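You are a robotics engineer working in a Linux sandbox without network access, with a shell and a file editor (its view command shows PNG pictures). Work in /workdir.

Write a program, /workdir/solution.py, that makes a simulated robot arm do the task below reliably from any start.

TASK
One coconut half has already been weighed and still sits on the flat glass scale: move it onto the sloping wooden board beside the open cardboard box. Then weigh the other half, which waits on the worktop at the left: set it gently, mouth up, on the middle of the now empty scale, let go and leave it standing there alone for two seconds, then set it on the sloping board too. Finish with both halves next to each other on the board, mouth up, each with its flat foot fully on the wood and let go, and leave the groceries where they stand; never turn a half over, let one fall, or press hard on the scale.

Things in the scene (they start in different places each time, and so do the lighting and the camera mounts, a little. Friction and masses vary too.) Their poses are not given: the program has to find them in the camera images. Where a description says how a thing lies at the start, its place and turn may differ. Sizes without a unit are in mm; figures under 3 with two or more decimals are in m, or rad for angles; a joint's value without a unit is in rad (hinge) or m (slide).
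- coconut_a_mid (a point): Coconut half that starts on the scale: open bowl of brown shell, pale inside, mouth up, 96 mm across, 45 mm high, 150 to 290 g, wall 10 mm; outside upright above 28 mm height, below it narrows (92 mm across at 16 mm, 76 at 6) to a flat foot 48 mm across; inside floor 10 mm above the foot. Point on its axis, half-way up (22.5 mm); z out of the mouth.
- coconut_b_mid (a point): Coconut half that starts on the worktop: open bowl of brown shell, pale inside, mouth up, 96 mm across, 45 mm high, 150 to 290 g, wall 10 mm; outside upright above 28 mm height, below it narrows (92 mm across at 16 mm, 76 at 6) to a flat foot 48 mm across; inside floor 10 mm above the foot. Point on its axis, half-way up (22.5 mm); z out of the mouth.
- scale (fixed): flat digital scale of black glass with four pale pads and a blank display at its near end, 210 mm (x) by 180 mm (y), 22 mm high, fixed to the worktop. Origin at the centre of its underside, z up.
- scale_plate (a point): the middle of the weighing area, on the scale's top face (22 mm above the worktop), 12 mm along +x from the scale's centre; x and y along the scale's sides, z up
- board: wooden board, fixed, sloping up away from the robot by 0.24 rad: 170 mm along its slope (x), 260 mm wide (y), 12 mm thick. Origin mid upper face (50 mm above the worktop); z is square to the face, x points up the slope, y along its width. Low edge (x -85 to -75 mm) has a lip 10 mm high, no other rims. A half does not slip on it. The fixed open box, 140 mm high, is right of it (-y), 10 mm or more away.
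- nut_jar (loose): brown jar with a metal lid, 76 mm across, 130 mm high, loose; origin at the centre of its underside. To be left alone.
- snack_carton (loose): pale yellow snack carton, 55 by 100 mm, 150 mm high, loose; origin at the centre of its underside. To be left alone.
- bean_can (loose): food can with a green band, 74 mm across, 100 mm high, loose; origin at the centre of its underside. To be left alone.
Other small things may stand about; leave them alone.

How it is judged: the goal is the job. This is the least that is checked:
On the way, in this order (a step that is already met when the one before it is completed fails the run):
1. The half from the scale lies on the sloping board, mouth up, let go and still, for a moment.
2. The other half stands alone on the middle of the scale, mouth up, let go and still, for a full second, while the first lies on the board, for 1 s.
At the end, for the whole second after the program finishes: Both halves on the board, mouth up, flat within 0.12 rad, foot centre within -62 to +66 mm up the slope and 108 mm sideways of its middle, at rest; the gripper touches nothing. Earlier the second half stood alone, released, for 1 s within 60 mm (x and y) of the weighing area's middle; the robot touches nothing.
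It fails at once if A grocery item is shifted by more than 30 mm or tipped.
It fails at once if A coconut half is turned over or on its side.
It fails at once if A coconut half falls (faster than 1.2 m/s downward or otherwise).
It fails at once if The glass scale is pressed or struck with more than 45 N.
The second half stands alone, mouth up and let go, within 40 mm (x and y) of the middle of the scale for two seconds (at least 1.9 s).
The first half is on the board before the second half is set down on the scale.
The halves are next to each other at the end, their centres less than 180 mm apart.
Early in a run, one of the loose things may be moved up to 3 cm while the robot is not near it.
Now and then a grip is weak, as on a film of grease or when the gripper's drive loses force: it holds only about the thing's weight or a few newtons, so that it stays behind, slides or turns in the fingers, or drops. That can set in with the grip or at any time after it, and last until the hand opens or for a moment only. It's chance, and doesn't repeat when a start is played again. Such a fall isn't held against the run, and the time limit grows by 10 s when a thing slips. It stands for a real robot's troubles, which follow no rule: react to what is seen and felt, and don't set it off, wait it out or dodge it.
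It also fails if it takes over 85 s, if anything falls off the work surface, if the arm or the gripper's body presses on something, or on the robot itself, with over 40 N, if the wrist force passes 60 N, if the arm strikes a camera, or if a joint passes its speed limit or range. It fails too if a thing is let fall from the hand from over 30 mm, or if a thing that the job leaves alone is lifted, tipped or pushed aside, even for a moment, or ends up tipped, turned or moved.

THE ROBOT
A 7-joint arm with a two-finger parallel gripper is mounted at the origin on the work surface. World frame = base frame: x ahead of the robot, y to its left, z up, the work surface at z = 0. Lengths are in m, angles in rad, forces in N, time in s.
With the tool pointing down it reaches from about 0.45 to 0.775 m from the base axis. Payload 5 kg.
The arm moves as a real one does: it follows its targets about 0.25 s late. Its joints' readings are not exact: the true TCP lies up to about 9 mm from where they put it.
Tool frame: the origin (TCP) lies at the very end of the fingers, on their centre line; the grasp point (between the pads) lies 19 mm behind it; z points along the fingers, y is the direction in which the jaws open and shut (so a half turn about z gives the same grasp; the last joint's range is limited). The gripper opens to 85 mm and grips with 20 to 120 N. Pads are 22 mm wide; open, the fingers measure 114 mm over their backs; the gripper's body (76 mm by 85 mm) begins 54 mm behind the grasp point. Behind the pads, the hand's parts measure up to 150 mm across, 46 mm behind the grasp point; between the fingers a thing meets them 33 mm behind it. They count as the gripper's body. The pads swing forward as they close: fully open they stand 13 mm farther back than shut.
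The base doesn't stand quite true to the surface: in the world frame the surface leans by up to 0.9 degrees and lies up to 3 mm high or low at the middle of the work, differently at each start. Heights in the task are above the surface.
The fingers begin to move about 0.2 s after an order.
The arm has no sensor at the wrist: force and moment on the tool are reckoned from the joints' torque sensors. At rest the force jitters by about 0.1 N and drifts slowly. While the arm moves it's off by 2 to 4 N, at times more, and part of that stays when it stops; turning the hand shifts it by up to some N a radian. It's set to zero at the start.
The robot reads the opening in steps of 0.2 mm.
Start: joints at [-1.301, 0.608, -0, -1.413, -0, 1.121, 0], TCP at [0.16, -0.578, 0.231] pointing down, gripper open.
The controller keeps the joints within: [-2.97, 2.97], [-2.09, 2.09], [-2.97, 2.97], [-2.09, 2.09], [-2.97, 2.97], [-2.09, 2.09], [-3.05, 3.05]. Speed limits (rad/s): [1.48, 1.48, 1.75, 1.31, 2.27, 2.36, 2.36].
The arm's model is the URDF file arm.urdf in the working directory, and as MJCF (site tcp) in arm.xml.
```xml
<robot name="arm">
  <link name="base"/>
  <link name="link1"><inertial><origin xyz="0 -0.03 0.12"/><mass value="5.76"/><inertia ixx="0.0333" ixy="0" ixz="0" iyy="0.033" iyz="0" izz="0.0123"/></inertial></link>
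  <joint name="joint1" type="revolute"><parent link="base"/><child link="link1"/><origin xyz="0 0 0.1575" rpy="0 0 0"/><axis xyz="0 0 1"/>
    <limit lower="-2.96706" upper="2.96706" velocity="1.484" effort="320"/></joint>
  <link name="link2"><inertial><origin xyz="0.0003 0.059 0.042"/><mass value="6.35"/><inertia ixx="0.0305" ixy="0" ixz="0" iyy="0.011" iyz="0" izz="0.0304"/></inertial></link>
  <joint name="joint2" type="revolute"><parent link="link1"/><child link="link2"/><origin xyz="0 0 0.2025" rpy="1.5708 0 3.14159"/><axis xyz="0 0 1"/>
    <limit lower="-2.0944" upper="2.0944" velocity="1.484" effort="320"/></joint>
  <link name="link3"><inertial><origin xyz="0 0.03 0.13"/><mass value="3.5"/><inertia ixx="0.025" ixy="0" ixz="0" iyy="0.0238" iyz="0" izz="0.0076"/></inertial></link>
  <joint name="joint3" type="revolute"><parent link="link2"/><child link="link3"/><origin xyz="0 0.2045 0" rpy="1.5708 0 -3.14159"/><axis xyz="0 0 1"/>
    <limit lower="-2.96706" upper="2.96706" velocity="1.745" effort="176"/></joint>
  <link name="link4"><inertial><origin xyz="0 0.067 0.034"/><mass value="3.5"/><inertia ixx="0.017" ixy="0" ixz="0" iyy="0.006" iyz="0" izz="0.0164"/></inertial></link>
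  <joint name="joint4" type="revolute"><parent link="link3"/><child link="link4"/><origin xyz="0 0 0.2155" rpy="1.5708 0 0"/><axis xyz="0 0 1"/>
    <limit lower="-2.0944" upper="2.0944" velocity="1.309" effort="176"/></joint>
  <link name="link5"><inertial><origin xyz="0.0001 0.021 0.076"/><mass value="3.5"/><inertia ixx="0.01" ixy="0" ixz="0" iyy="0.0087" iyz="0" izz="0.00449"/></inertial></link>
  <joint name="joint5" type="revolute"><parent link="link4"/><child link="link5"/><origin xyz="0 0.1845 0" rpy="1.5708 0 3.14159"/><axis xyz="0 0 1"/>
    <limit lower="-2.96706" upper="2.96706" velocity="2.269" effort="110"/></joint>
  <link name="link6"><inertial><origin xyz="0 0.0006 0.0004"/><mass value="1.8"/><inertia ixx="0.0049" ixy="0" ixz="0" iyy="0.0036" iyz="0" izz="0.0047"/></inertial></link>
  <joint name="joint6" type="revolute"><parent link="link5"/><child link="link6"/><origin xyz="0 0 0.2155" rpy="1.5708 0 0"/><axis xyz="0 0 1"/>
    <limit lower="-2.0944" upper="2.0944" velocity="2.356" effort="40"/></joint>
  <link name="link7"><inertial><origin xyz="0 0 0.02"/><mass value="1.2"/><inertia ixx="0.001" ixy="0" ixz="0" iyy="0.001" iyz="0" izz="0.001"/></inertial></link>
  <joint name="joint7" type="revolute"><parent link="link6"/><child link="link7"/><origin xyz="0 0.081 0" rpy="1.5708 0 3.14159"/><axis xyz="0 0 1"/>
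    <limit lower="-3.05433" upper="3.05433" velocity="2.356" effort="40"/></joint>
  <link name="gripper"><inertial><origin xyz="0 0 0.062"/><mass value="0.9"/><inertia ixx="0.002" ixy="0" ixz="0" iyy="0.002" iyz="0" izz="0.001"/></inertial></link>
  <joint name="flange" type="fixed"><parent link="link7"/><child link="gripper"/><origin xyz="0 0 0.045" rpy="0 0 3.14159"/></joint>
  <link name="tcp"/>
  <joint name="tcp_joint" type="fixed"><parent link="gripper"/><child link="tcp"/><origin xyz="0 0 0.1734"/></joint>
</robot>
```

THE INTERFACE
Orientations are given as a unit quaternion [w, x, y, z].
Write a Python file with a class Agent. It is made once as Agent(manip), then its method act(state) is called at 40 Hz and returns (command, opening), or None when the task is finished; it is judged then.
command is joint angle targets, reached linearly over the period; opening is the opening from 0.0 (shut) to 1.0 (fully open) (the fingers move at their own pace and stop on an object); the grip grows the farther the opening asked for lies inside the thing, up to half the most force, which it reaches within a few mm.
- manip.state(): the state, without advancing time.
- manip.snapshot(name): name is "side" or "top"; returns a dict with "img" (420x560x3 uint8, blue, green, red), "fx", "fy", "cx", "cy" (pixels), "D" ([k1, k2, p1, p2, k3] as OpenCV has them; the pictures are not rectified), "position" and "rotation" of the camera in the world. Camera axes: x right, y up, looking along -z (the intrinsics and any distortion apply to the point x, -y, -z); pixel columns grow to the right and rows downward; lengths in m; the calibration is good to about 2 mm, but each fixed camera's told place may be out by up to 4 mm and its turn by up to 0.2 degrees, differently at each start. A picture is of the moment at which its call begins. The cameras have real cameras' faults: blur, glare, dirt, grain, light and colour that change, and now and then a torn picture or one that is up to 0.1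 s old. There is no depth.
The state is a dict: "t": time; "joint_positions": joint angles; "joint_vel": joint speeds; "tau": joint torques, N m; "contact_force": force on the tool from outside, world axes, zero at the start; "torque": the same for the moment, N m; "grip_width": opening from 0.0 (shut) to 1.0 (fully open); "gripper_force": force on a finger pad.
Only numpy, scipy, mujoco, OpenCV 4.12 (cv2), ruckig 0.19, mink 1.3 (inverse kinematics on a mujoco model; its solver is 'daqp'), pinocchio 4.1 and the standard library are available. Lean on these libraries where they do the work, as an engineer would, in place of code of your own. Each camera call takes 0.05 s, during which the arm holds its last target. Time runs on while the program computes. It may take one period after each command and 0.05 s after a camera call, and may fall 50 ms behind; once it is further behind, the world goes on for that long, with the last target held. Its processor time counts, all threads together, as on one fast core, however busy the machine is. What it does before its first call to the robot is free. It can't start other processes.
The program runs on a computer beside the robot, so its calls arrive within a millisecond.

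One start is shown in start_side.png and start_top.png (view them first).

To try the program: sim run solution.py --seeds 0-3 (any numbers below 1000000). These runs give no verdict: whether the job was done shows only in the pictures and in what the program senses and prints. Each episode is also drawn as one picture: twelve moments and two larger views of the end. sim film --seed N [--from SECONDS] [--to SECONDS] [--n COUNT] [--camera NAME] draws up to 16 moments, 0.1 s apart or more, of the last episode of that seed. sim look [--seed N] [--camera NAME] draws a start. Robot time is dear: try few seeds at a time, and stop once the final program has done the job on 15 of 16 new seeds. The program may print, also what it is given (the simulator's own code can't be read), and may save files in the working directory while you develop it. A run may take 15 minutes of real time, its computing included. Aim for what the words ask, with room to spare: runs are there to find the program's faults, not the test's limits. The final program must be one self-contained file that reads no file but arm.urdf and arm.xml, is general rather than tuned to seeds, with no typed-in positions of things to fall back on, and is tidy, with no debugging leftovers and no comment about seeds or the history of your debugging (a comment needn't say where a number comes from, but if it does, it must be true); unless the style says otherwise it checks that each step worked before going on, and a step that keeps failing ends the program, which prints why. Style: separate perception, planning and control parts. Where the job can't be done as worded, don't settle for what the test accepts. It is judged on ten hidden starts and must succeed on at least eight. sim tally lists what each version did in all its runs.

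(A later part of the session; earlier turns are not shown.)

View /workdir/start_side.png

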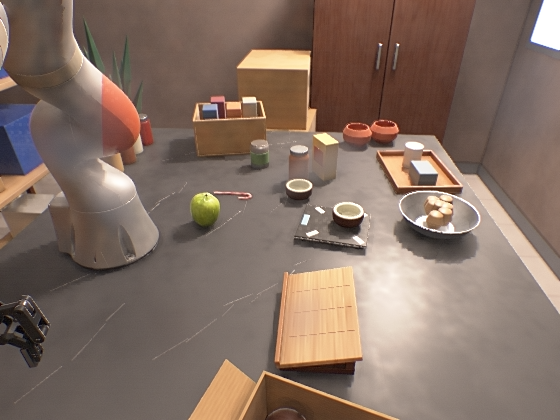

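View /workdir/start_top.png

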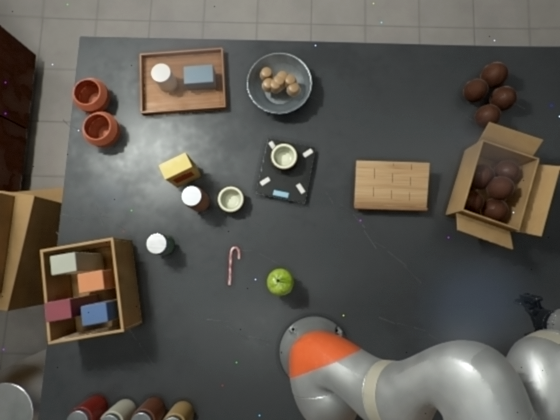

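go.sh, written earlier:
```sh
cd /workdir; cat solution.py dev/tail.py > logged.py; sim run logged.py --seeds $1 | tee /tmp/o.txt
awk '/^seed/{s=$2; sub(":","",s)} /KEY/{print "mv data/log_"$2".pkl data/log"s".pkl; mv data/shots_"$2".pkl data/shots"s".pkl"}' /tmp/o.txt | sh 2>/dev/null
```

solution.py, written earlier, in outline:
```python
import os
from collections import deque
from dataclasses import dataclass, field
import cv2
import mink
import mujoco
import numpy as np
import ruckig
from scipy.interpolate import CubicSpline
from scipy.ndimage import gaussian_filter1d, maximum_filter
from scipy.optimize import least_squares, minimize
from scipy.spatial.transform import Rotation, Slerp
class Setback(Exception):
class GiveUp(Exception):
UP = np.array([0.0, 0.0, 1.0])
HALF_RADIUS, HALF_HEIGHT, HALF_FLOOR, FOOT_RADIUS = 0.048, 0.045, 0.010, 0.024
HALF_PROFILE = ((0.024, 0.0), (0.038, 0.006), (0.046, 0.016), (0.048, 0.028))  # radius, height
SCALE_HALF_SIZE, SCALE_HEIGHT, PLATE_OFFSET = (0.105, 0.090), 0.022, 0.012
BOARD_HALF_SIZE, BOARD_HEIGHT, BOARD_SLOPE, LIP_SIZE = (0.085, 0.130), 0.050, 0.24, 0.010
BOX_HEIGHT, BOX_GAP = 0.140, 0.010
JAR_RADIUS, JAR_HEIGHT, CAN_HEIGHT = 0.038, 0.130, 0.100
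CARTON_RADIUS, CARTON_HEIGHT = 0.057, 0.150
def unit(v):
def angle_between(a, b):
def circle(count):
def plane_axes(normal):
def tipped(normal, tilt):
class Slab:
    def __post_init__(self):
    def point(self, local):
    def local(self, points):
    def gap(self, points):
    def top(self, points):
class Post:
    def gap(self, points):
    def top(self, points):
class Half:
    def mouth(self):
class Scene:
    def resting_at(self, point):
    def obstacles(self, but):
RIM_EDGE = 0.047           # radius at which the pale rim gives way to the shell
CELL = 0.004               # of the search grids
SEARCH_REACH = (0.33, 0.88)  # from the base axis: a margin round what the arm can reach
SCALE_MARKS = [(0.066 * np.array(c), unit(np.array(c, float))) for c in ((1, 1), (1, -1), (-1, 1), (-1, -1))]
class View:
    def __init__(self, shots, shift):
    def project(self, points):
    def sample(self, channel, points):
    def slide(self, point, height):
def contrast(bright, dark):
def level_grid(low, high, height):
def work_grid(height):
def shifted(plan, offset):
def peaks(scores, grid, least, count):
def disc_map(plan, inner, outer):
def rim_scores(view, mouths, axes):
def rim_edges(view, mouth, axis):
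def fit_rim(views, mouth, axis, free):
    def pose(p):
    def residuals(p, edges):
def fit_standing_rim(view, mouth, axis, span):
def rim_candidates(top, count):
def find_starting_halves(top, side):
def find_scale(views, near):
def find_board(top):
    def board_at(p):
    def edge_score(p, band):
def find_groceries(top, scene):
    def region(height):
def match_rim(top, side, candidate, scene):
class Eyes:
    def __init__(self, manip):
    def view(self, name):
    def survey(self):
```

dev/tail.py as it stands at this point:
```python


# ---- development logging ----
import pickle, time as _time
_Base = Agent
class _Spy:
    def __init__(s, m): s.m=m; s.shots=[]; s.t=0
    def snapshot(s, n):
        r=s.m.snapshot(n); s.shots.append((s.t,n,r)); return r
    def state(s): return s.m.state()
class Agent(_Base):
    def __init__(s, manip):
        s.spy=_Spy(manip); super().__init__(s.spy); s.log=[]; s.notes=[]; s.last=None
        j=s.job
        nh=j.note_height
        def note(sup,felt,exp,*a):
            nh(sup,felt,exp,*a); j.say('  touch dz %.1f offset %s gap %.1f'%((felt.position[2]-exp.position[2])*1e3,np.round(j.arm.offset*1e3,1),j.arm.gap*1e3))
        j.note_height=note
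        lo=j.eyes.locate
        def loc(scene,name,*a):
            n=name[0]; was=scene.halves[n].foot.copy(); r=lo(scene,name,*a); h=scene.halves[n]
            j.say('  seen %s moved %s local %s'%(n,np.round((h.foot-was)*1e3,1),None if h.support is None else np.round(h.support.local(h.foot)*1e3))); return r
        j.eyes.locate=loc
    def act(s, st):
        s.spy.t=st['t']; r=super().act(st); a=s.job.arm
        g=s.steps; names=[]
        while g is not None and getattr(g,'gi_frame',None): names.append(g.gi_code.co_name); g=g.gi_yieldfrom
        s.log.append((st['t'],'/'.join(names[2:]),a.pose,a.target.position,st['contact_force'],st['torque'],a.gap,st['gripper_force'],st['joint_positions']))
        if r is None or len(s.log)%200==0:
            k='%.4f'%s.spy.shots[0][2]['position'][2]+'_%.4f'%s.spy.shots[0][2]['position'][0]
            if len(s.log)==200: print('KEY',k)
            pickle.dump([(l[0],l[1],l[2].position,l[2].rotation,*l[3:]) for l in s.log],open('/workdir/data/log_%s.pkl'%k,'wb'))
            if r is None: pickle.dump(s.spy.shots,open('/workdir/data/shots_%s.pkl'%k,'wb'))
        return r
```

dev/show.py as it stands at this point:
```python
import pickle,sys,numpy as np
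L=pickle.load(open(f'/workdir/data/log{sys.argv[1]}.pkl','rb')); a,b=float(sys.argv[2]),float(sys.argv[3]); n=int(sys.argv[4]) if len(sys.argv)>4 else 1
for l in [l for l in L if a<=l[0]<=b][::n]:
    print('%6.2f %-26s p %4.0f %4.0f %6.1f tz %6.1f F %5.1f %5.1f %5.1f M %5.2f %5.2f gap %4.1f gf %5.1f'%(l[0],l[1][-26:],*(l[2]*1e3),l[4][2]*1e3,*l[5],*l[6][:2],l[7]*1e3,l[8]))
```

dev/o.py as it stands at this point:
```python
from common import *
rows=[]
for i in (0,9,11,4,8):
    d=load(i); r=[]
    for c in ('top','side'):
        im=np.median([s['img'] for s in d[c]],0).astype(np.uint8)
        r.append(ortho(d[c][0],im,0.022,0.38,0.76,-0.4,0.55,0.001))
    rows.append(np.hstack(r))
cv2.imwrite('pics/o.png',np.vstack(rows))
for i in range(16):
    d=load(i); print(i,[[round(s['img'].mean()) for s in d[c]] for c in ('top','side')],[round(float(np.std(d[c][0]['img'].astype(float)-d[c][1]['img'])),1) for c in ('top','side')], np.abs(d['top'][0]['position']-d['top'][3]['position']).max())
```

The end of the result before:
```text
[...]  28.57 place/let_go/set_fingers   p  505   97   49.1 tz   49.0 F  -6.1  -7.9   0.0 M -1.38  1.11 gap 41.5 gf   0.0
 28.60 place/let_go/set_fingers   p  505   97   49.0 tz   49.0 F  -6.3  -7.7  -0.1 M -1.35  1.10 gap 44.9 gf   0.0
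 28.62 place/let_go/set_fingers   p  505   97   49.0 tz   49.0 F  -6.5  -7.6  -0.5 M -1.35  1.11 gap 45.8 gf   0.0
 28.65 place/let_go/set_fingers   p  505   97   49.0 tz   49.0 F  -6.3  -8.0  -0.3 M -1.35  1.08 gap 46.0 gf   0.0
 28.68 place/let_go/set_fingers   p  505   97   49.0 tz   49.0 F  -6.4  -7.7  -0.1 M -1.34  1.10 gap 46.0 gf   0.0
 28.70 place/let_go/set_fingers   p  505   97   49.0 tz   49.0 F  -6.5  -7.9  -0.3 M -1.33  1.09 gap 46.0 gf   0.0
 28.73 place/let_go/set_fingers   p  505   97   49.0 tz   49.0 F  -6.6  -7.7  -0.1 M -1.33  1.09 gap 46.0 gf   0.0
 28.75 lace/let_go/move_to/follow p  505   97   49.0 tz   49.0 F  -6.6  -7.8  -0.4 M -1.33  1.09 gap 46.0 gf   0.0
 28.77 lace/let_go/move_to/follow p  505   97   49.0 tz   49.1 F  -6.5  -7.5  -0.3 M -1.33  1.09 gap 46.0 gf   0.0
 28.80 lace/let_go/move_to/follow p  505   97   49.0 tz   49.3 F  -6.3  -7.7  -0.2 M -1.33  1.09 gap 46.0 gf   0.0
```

```bash
cd /workdir; python - <<'E'
s=open('dev/tail.py').read()
s=s.replace("        j.eyes.locate=loc\n","""        j.eyes.locate=loc
        if DEBUG_SHOTS:
            sf=j.arm.set_fingers
            def setf(o):
                s.spy.snapshot('side'); s.spy.snapshot('top')
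                yield from sf(o)
                s.spy.snapshot('side'); s.spy.snapshot('top')
            j.arm.set_fingers=setf
""").replace("_Base = Agent","_Base = Agent\nDEBUG_SHOTS = True")
open('dev/tail.py','w').write(s)
E
bash dev/go.sh 0 >/dev/null; cat > dev/hand.py <<'E'
import sys; sys.path.insert(0,'/workdir')
from solution import *
import pickle
S=pickle.load(open(f'data/shots{sys.argv[1]}.pkl','rb')); L=pickle.load(open(f'data/log{sys.argv[1]}.pkl','rb')); T=np.array([l[0] for l in L])
tiles={'side':[],'top':[]}
for k,(t,n,s) in enumerate(S):
    if (k and S[k-1][1]==n) or (k+1<len(S) and S[k+1][1]==n): continue
    l=L[np.abs(T-t).argmin()]; v=View([s],np.zeros(3)); u=v.project(l[2])
    c=cv2.resize(cv2.getRectSubPix(s['img'],(90,90),tuple(u)),None,fx=4,fy=4,interpolation=cv2.INTER_CUBIC); cv2.putText(c,'%.1f %.1f'%(t,l[7]*1e3),(5,20),0,.7,(0,0,255),2); cv2.circle(c,(180,180),2,(0,0,255),-1)
    tiles[n].append(c)
a=tiles['side']+tiles['top']
while len(a)%6: a.append(a[0]*0)
cv2.imwrite('pics/o.png',np.vstack([np.hstack(a[i:i+6]) for i in range(0,len(a),6)]))
E
python dev/hand.py 0; cat /tmp/o.txt
```

View /workdir/pics/o.png

```text
seed 0: ran (46.68 s, 0.53 s of it while the program computed)
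  peaks (forces smoothed over 0.04 s; joint_speed as a share of its limit): {'wrist_N': 15.49, 'joint_speed': 0.57}
  printed:
    KEY 1.3764_0.3061
      7.1 s:   touch dz 0.4 offset [0.  0.  0.4] gap 70.0
     14.7 s:   touch dz 0.7 offset [0.  0.  1.2] gap 8.6
     17.2 s:   seen A moved [-12.1  11.8  -3.4] local [ -6. -44.]
     17.2 s: half A stands on the board
     23.5 s:   touch dz 0.8 offset [ 12.1 -11.8   1.9] gap 70.0
     28.8 s:   touch dz 1.9 offset [ 12.1 -11.8   2.3] gap 9.7
     31.3 s:   seen B moved [16.1 -2.6 -0. ] local [28.  2.]
     31.3 s: half B stands on the scale
     36.0 s:   touch dz -1.7 offset [-4.  -9.2  0.7] gap 70.0
     42.4 s:   touch dz -0.8 offset [-4.  -9.2  0.4] gap 9.7
     45.0 s:   seen B moved [-18.4   2.2  -4.6] local [-11.  76.]
     45.0 s: half B stands on the board
     45.0 s: done: both halves stand on the board
seed 0 drawn, picture: /workdir/pics/film_23_0.png
1 run
```

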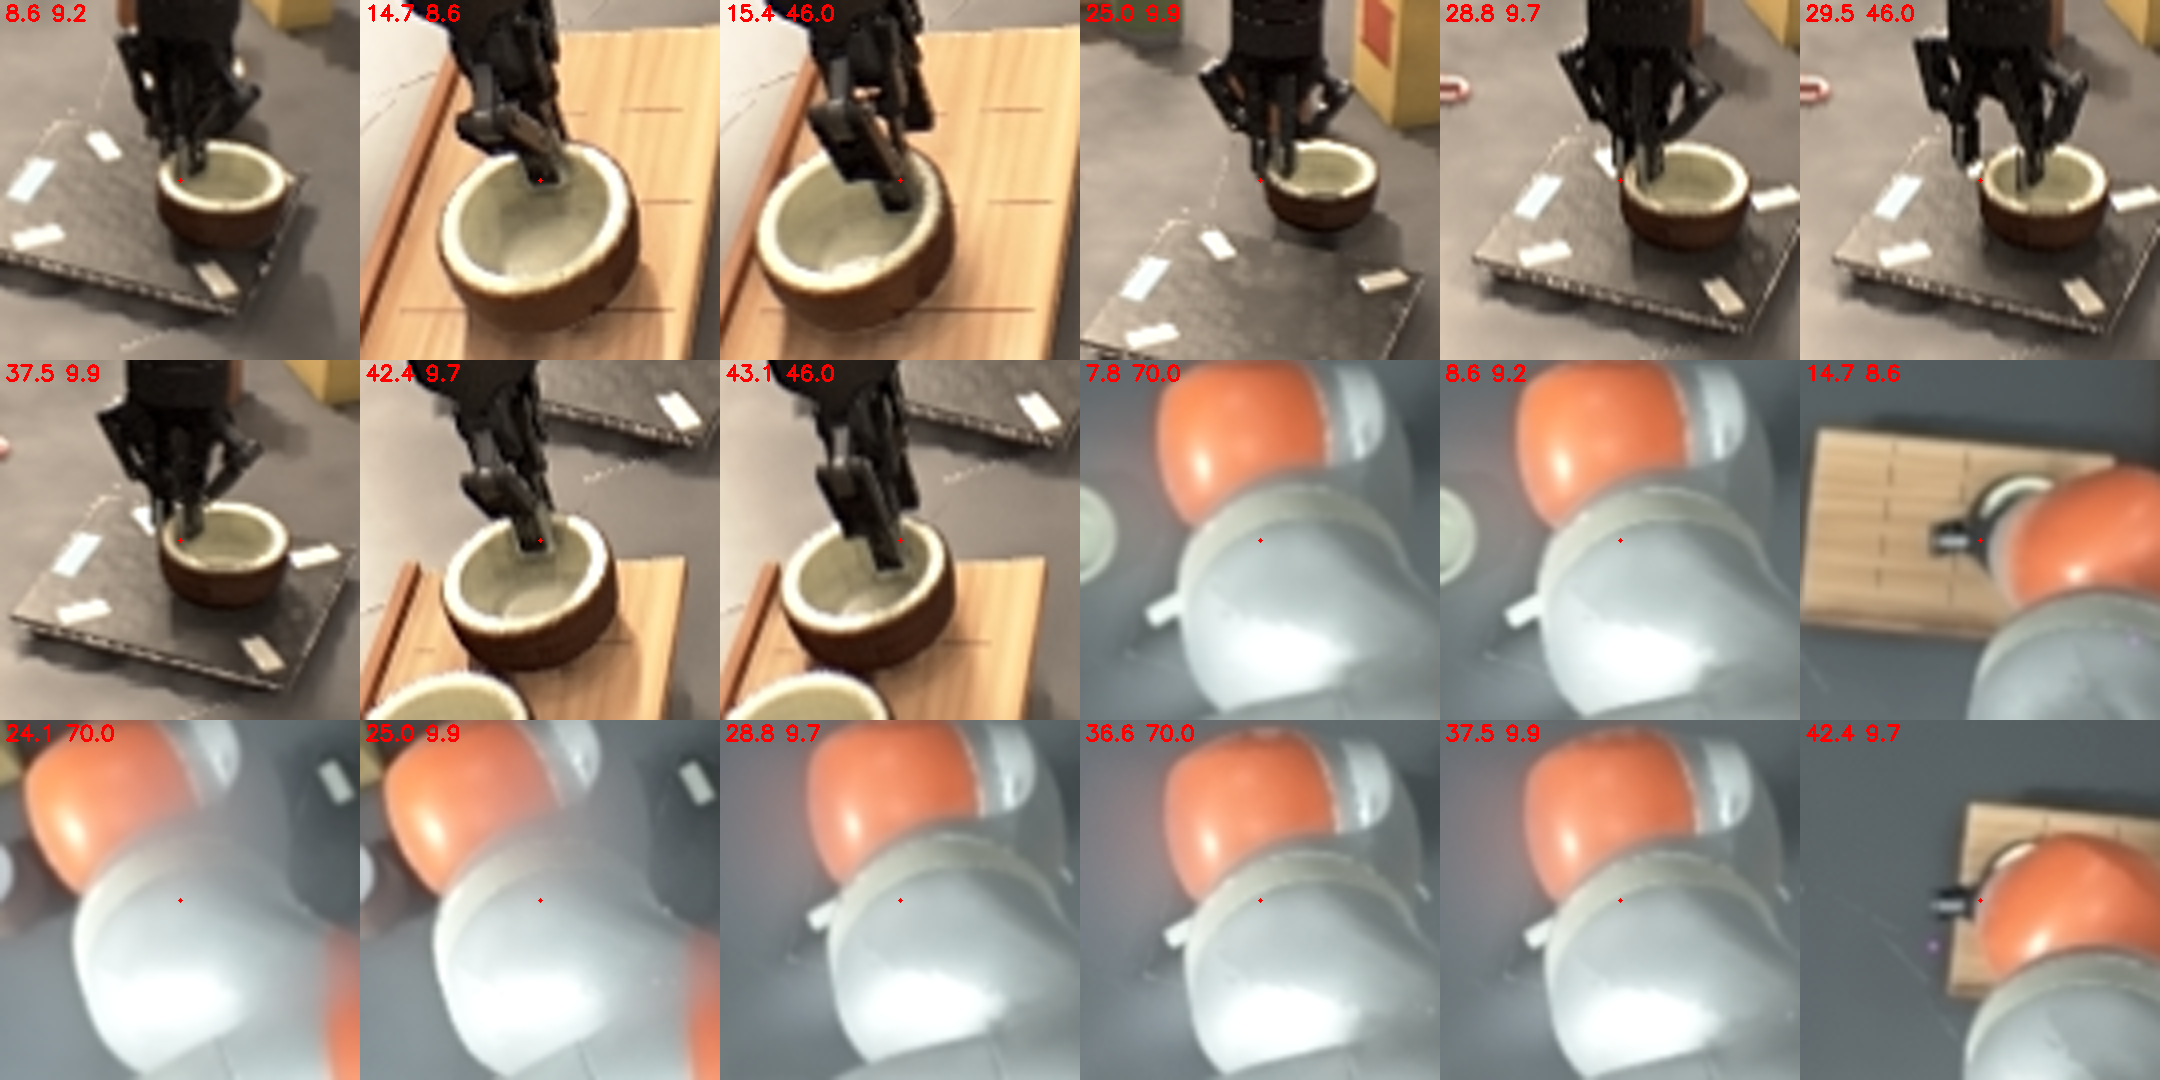

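```bash
cd /workdir; cat > dev/fit.py <<'E'
import sys; sys.path.insert(0,'/workdir')
from solution import *
import pickle
S=pickle.load(open(f'data/shots{sys.argv[1]}.pkl','rb'))
class M:
    i=-1
    def snapshot(s,n): s.i+=1; return S[s.i][2]
e=Eyes(M()); sc=e.survey(); print(sc.board.normal)
for t,n,s in S:
    if t<13: continue
    v=View([s],e.side_shift*(n=='side'))
    for y in (-.045,.075):
        m,scr=fit_standing_rim(v,sc.board.point([0,y])+.045*sc.board.normal,sc.board.normal,.024)
        if scr>.6:
            m2,a=fit_rim([v],m,sc.board.normal,(.01,.01,0,.2,.2))
            print('%.2f %s'%(t,n),np.round(sc.board.local(m-.045*sc.board.normal)*1e3,1),round(float(scr),2),np.round(sc.board.axes[:2]@a,2))
E
python dev/fit.py 0; sim film --seed 0 --from 14.6 --to 16.1 --n 16 --camera side
```

```text
[-0.23645891  0.02428417  0.97133797]
14.65 side [ 20.8 -54.3] 0.92 [ 0.05 -0.04]
15.38 side [ -2.5 -52.7] 0.83 [ 0.04 -0.04]
17.25 top [ -6.1 -44.7] 1.0 [-0.  0.]
17.25 top [ -6.1 -44.6] 1.0 [-0.   -0.01]
17.25 top [ -6.  -44.6] 1.0 [-0.01  0.01]
17.25 side [ -2.2 -52.1] 0.99 [ 0.05 -0.05]
17.25 side [ -2.2 -52.1] 0.99 [ 0.05 -0.05]
17.25 side [ -2.2 -52.1] 0.99 [ 0.05 -0.05]
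17.25 top [ -6.  -44.6] 1.0 [0.   0.01]
17.25 top [ -6.  -44.6] 1.0 [-0.    0.01]
17.25 top [ -6.  -44.6] 1.0 [-0.01  0.01]
20.19 side [ -2.6 -52.2] 0.99 [ 0.03 -0.04]
20.19 side [ -2.6 -52.3] 0.99 [ 0.04 -0.04]
20.19 side [ -2.6 -52.3] 0.99 [ 0.03 -0.05]
24.14 side [ -2.6 -52.5] 0.99 [ 0.04 -0.04]
24.14 top [ -6.1 -44.2] 1.0 [ 0.01 -0.  ]
24.99 side [ -2.6 -52.5] 0.99 [ 0.03 -0.04]
24.99 top [ -6.1 -44.1] 1.0 [ 0.   -0.01]
28.77 side [ -2.4 -52.1] 0.99 [ 0.04 -0.05]
28.77 top [ -6.2 -44.3] 1.0 [0.02 0.01]
29.47 side [ -2.4 -52.1] 0.99 [ 0.04 -0.04]
29.47 top [ -6.2 -44.3] 1.0 [0.02 0.01]
31.32 top [ -6.1 -44.4] 1.0 [0.01 0.01]
31.32 top [ -6.1 -44.4] 1.0 [ 0.02 -0.01]
31.32 top [ -6.1 -44.4] 1.0 [ 0.01 -0.01]
31.32 side [ -2.4 -52.2] 0.99 [ 0.04 -0.03]
31.32 side [ -2.3 -52.1] 0.99 [ 0.04 -0.05]
31.32 side [ -2.3 -52.1] 0.99 [ 0.04 -0.05]
33.04 side [ -2.2 -52.2] 1.0 [ 0.04 -0.05]
33.04 side [ -2.2 -52.2] 1.0 [ 0.04 -0.05]
33.04 side [ -2.3 -52.1] 1.0 [ 0.04 -0.05]
36.62 side [ -2.5 -52.1] 0.99 [ 0.04 -0.05]
36.62 top [ -6.2 -44.3] 1.0 [0.01 0.01]
37.47 side [ -2.4 -52.1] 0.99 [ 0.03 -0.05]
37.47 top [ -6.2 -44.3] 1.0 [0.02 0.01]
42.39 side [ -2.6 -51.9] 1.0 [ 0.02 -0.05]
42.39 side [14.5 68.4] 0.92 [ 0.02 -0.07]
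43.09 side [ -2.8 -51.8] 1.0 [ 0.02 -0.06]
43.09 side [ 1.5 69.2] 0.88 [ 0.03 -0.05]
45.02 top [ -6.  -44.3] 1.0 [-0.01  0.01]
45.02 top [ -6.  -44.5] 1.0 [-0.02  0.01]
45.02 top [ -6.  -44.4] 1.0 [-0.  0.]
45.02 top [-11.5  76.2] 0.67 [-0.06  0.02]
45.02 side [ -2.2 -51.3] 1.0 [ 0.03 -0.05]
45.02 side [-8.8 70.3] 0.99 [ 0.02 -0.06]
45.02 side [ -2.2 -51.3] 1.0 [ 0.03 -0.05]
45.02 side [-8.8 70.3] 0.99 [ 0.02 -0.06]
45.02 side [ -2.2 -51.3] 1.0 [ 0.02 -0.06]
45.02 side [-8.8 70.3] 0.99 [ 0.02 -0.06]
picture: /workdir/pics/part_0_0.png
```

View /workdir/pics/part_0_0.png

```bash
cd /workdir; python dev/show.py 0 42.2 43.9 1
```

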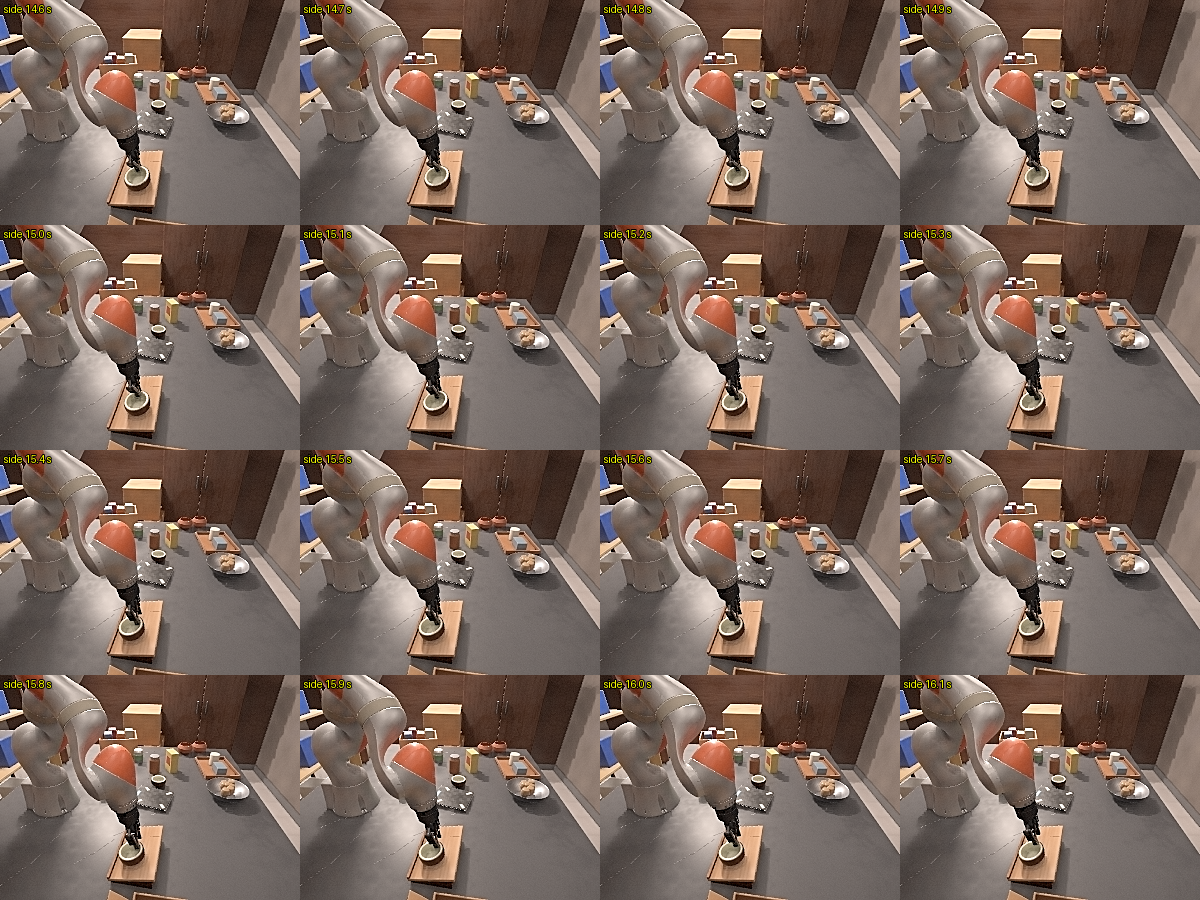

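```text
 42.22 place/touch_down           p  507 -207   77.0 tz   75.5 F  -6.4  -1.3  -1.8 M -0.26  1.41 gap  9.7 gf  54.8
 42.24 place/touch_down           p  507 -207   76.9 tz   75.4 F  -6.3  -1.3  -1.5 M -0.26  1.42 gap  9.7 gf  55.0
 42.27 place/touch_down           p  507 -207   76.8 tz   75.2 F  -6.6  -1.2  -0.6 M -0.28  1.45 gap  9.7 gf  55.2
 42.29 place/touch_down           p  507 -207   76.6 tz   75.1 F  -6.8  -1.3  -0.2 M -0.30  1.45 gap  9.7 gf  55.5
 42.32 place/touch_down           p  507 -207   76.5 tz   74.9 F  -6.9  -1.4   0.2 M -0.34  1.46 gap  9.7 gf  55.7
 42.34 place/touch_down           p  507 -207   76.4 tz   79.4 F  -7.2  -1.3   1.1 M -0.35  1.43 gap  9.7 gf  56.0
 42.37 place/touch_down           p  507 -207   76.2 tz   79.4 F  -7.2  -1.0   1.6 M -0.33  1.43 gap  9.7 gf  56.3
 42.39 t_go/setf/set_fingers/wait p  507 -207   76.8 tz   77.1 F  -7.2  -0.7   2.2 M -0.31  1.44 gap  9.7 gf  56.6
 42.52 t_go/setf/set_fingers/wait p  507 -207   77.7 tz   77.1 F  -6.4  -2.2  -2.5 M -0.40  1.49 gap  9.7 gf  54.6
 42.54 t_go/setf/set_fingers/wait p  507 -207   78.0 tz   77.1 F  -6.3  -2.1  -3.3 M -0.31  1.48 gap  9.7 gf  54.3
 42.57 t_go/setf/set_fingers/wait p  507 -207   78.3 tz   77.1 F  -6.5  -2.5  -3.1 M -0.37  1.51 gap  9.7 gf  54.3
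 42.59 t_go/setf/set_fingers/wait p  507 -207   78.4 tz   77.1 F  -6.2  -2.4  -3.1 M -0.37  1.49 gap  9.7 gf  54.3
 42.62 t_go/setf/set_fingers/wait p  507 -207   78.4 tz   77.1 F  -6.2  -2.4  -3.5 M -0.38  1.48 gap  9.7 gf  54.3
 42.64 t_go/setf/set_fingers/wait p  507 -207   78.3 tz   77.1 F  -6.3  -2.5  -3.8 M -0.35  1.49 gap  9.7 gf  54.3
 42.67 t_go/setf/set_fingers/wait p  507 -207   78.2 tz   77.1 F  -6.1  -2.4  -3.7 M -0.35  1.47 gap  9.7 gf  54.3
 42.69 ce/let_go/setf/set_fingers p  507 -207   78.0 tz   77.1 F  -6.1  -2.2  -3.2 M -0.36  1.44 gap  9.7 gf  54.5
 42.72 ce/let_go/setf/set_fingers p  507 -207   77.9 tz   77.1 F  -6.3  -2.4  -2.6 M -0.42  1.33 gap 12.2 gf   0.2
 42.74 ce/let_go/setf/set_fingers p  507 -207   77.8 tz   77.1 F  -6.0  -2.4  -1.7 M -0.42  1.34 gap 15.5 gf   0.0
 42.77 ce/let_go/setf/set_fingers p  507 -207   77.7 tz   77.1 F  -5.7  -2.3  -1.4 M -0.42  1.30 gap 19.3 gf   0.0
 42.79 ce/let_go/setf/set_fingers p  507 -207   77.6 tz   77.1 F  -5.8  -2.3  -1.6 M -0.40  1.30 gap 23.0 gf   0.0
 42.82 ce/let_go/setf/set_fingers p  507 -207   77.5 tz   77.1 F  -5.8  -2.0  -1.6 M -0.38  1.32 gap 26.8 gf   0.0
 42.84 ce/let_go/setf/set_fingers p  507 -207   77.5 tz   77.1 F  -5.9  -2.1  -1.1 M -0.37  1.29 gap 30.5 gf   0.0
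 42.87 ce/let_go/setf/set_fingers p  507 -207   77.4 tz   77.1 F  -5.7  -2.1  -1.1 M -0.38  1.28 gap 34.1 gf   0.0
 42.89 ce/let_go/setf/set_fingers p  507 -207   77.4 tz   77.1 F  -5.8  -2.2  -1.1 M -0.41  1.30 gap 37.8 gf   0.0
 42.92 ce/let_go/setf/set_fingers p  507 -207   77.3 tz   77.1 F  -6.0  -2.4  -1.2 M -0.39  1.31 gap 41.5 gf   0.0
 42.94 ce/let_go/setf/set_fingers p  507 -207   77.3 tz   77.1 F  -6.1  -2.1  -1.3 M -0.42  1.31 gap 44.9 gf   0.0
 42.97 ce/let_go/setf/set_fingers p  507 -207   77.3 tz   77.1 F  -5.9  -2.1  -1.4 M -0.42  1.30 gap 45.8 gf   0.0
 42.99 ce/let_go/setf/set_fingers p  507 -207   77.2 tz   77.1 F  -5.9  -2.0  -1.3 M -0.40  1.30 gap 46.0 gf   0.0
 43.02 ce/let_go/setf/set_fingers p  507 -207   77.2 tz   77.1 F  -6.1  -2.1  -1.3 M -0.40  1.29 gap 46.0 gf   0.0
 43.04 ce/let_go/setf/set_fingers p  507 -207   77.2 tz   77.1 F  -6.1  -2.2  -1.4 M -0.39  1.31 gap 46.0 gf   0.0
 43.07 ce/let_go/setf/set_fingers p  507 -207   77.2 tz   77.1 F  -6.0  -2.2  -1.3 M -0.40  1.33 gap 46.0 gf   0.0
 43.09 lace/let_go/move_to/follow p  507 -207   77.2 tz   77.1 F  -6.0  -2.5  -1.2 M -0.38  1.31 gap 46.0 gf   0.0
 43.22 lace/let_go/move_to/follow p  507 -207   77.1 tz   77.2 F  -6.3  -2.5  -1.2 M -0.40  1.39 gap 46.0 gf   0.2
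 43.24 lace/let_go/move_to/follow p  507 -207   77.1 tz   77.5 F  -6.4  -2.4  -1.3 M -0.41  1.38 gap 46.0 gf   0.2
 43.27 lace/let_go/move_to/follow p  507 -207   77.1 tz   77.9 F  -6.4  -2.3  -1.3 M -0.40  1.38 gap 46.0 gf   0.2
 43.29 lace/let_go/move_to/follow p  507 -207   77.1 tz   78.6 F  -6.3  -2.4  -1.2 M -0.42  1.38 gap 46.0 gf   0.2
 43.32 lace/let_go/move_to/follow p  507 -207   77.1 tz   79.7 F  -6.4  -2.2  -1.3 M -0.41  1.36 gap 46.0 gf   0.2
 43.34 lace/let_go/move_to/follow p  507 -207   77.1 tz   81.0 F  -6.4  -2.4  -1.7 M -0.41  1.37 gap 46.0 gf   0.2
 43.37 lace/let_go/move_to/follow p  507 -207   77.2 tz   82.6 F  -6.2  -2.2  -2.0 M -0.40  1.39 gap 46.0 gf   0.2
 43.39 lace/let_go/move_to/follow p  507 -207   77.3 tz   84.4 F  -6.3  -2.4  -2.3 M -0.37  1.41 gap 46.0 gf   0.2
 43.42 lace/let_go/move_to/follow p  507 -207   77.5 tz   86.6 F  -6.3  -2.2  -2.4 M -0.38  1.43 gap 46.0 gf   0.2
 43.44 lace/let_go/move_to/follow p  507 -207   77.8 tz   89.0 F  -6.2  -2.4  -2.5 M -0.40  1.40 gap 46.0 gf   0.1
 43.47 lace/let_go/move_to/follow p  507 -207   78.3 tz   91.5 F  -5.7  -2.3  -2.7 M -0.46  1.38 gap 46.0 gf   0.1
 43.49 lace/let_go/move_to/follow p  507 -207   78.9 tz   94.1 F  -5.8  -2.1  -2.9 M -0.40  1.38 gap 46.0 gf   0.0
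 43.52 lace/let_go/move_to/follow p  507 -206   79.7 tz   96.7 F  -5.9  -1.9  -3.0 M -0.39  1.39 gap 46.0 gf   0.0
 43.54 lace/let_go/move_to/follow p  506 -206   80.7 tz   99.3 F  -6.1  -2.3  -3.4 M -0.45  1.48 gap 46.0 gf   0.0
 43.57 lace/let_go/move_to/follow p  506 -206   81.9 tz  101.6 F  -6.1  -2.5  -3.4 M -0.49  1.44 gap 46.0 gf   0.0
 43.59 lace/let_go/move_to/follow p  506 -206   83.3 tz  103.8 F  -6.2  -2.2  -3.8 M -0.48  1.47 gap 46.0 gf   0.0
 43.62 lace/let_go/move_to/follow p  505 -206   84.9 tz  105.7 F  -5.9  -2.7  -3.5 M -0.52  1.46 gap 46.0 gf   0.0
 43.64 lace/let_go/move_to/follow p  505 -206   86.6 tz  107.3 F  -6.2  -2.4  -2.6 M -0.47  1.45 gap 46.0 gf   0.0
 43.67 lace/let_go/move_to/follow p  505 -206   88.5 tz  108.6 F  -6.6  -2.4  -3.0 M -0.47  1.51 gap 46.0 gf   0.0
 43.69 lace/let_go/move_to/follow p  504 -206   90.4 tz  109.6 F  -6.9  -2.2  -2.6 M -0.46  1.56 gap 46.0 gf   0.0
 43.72 lace/let_go/move_to/follow p  504 -206   92.4 tz  110.4 F  -7.4  -2.3  -3.2 M -0.43  1.62 gap 46.0 gf   0.0
 43.74 lace/let_go/move_to/follow p  503 -206   94.4 tz  110.8 F  -7.8  -1.7  -2.0 M -0.34  1.66 gap 46.0 gf   0.0
 43.77 lace/let_go/move_to/follow p  503 -206   96.4 tz  111.0 F  -7.3  -2.0  -2.5 M -0.40  1.61 gap 46.0 gf   0.0
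 43.79 lace/let_go/move_to/follow p  502 -206   98.3 tz  111.1 F  -6.3  -2.4  -2.7 M -0.50  1.46 gap 46.0 gf   0.0
 43.82 lace/let_go/move_to/follow p  502 -206  100.0 tz  111.1 F  -5.8  -2.4  -3.0 M -0.57  1.43 gap 46.0 gf   0.0
 43.84 lace/let_go/move_to/follow p  502 -206  101.6 tz  111.1 F  -6.5  -2.5  -2.9 M -0.53  1.49 gap 46.0 gf   0.0
 43.87 inspect/follow             p  501 -206  103.1 tz  111.2 F  -6.5  -2.5  -2.8 M -0.49  1.49 gap 46.0 gf   0.0
 43.89 inspect/follow             p  501 -206  104.4 tz  111.5 F  -6.6  -2.7  -3.2 M -0.59  1.50 gap 46.0 gf   0.0
```

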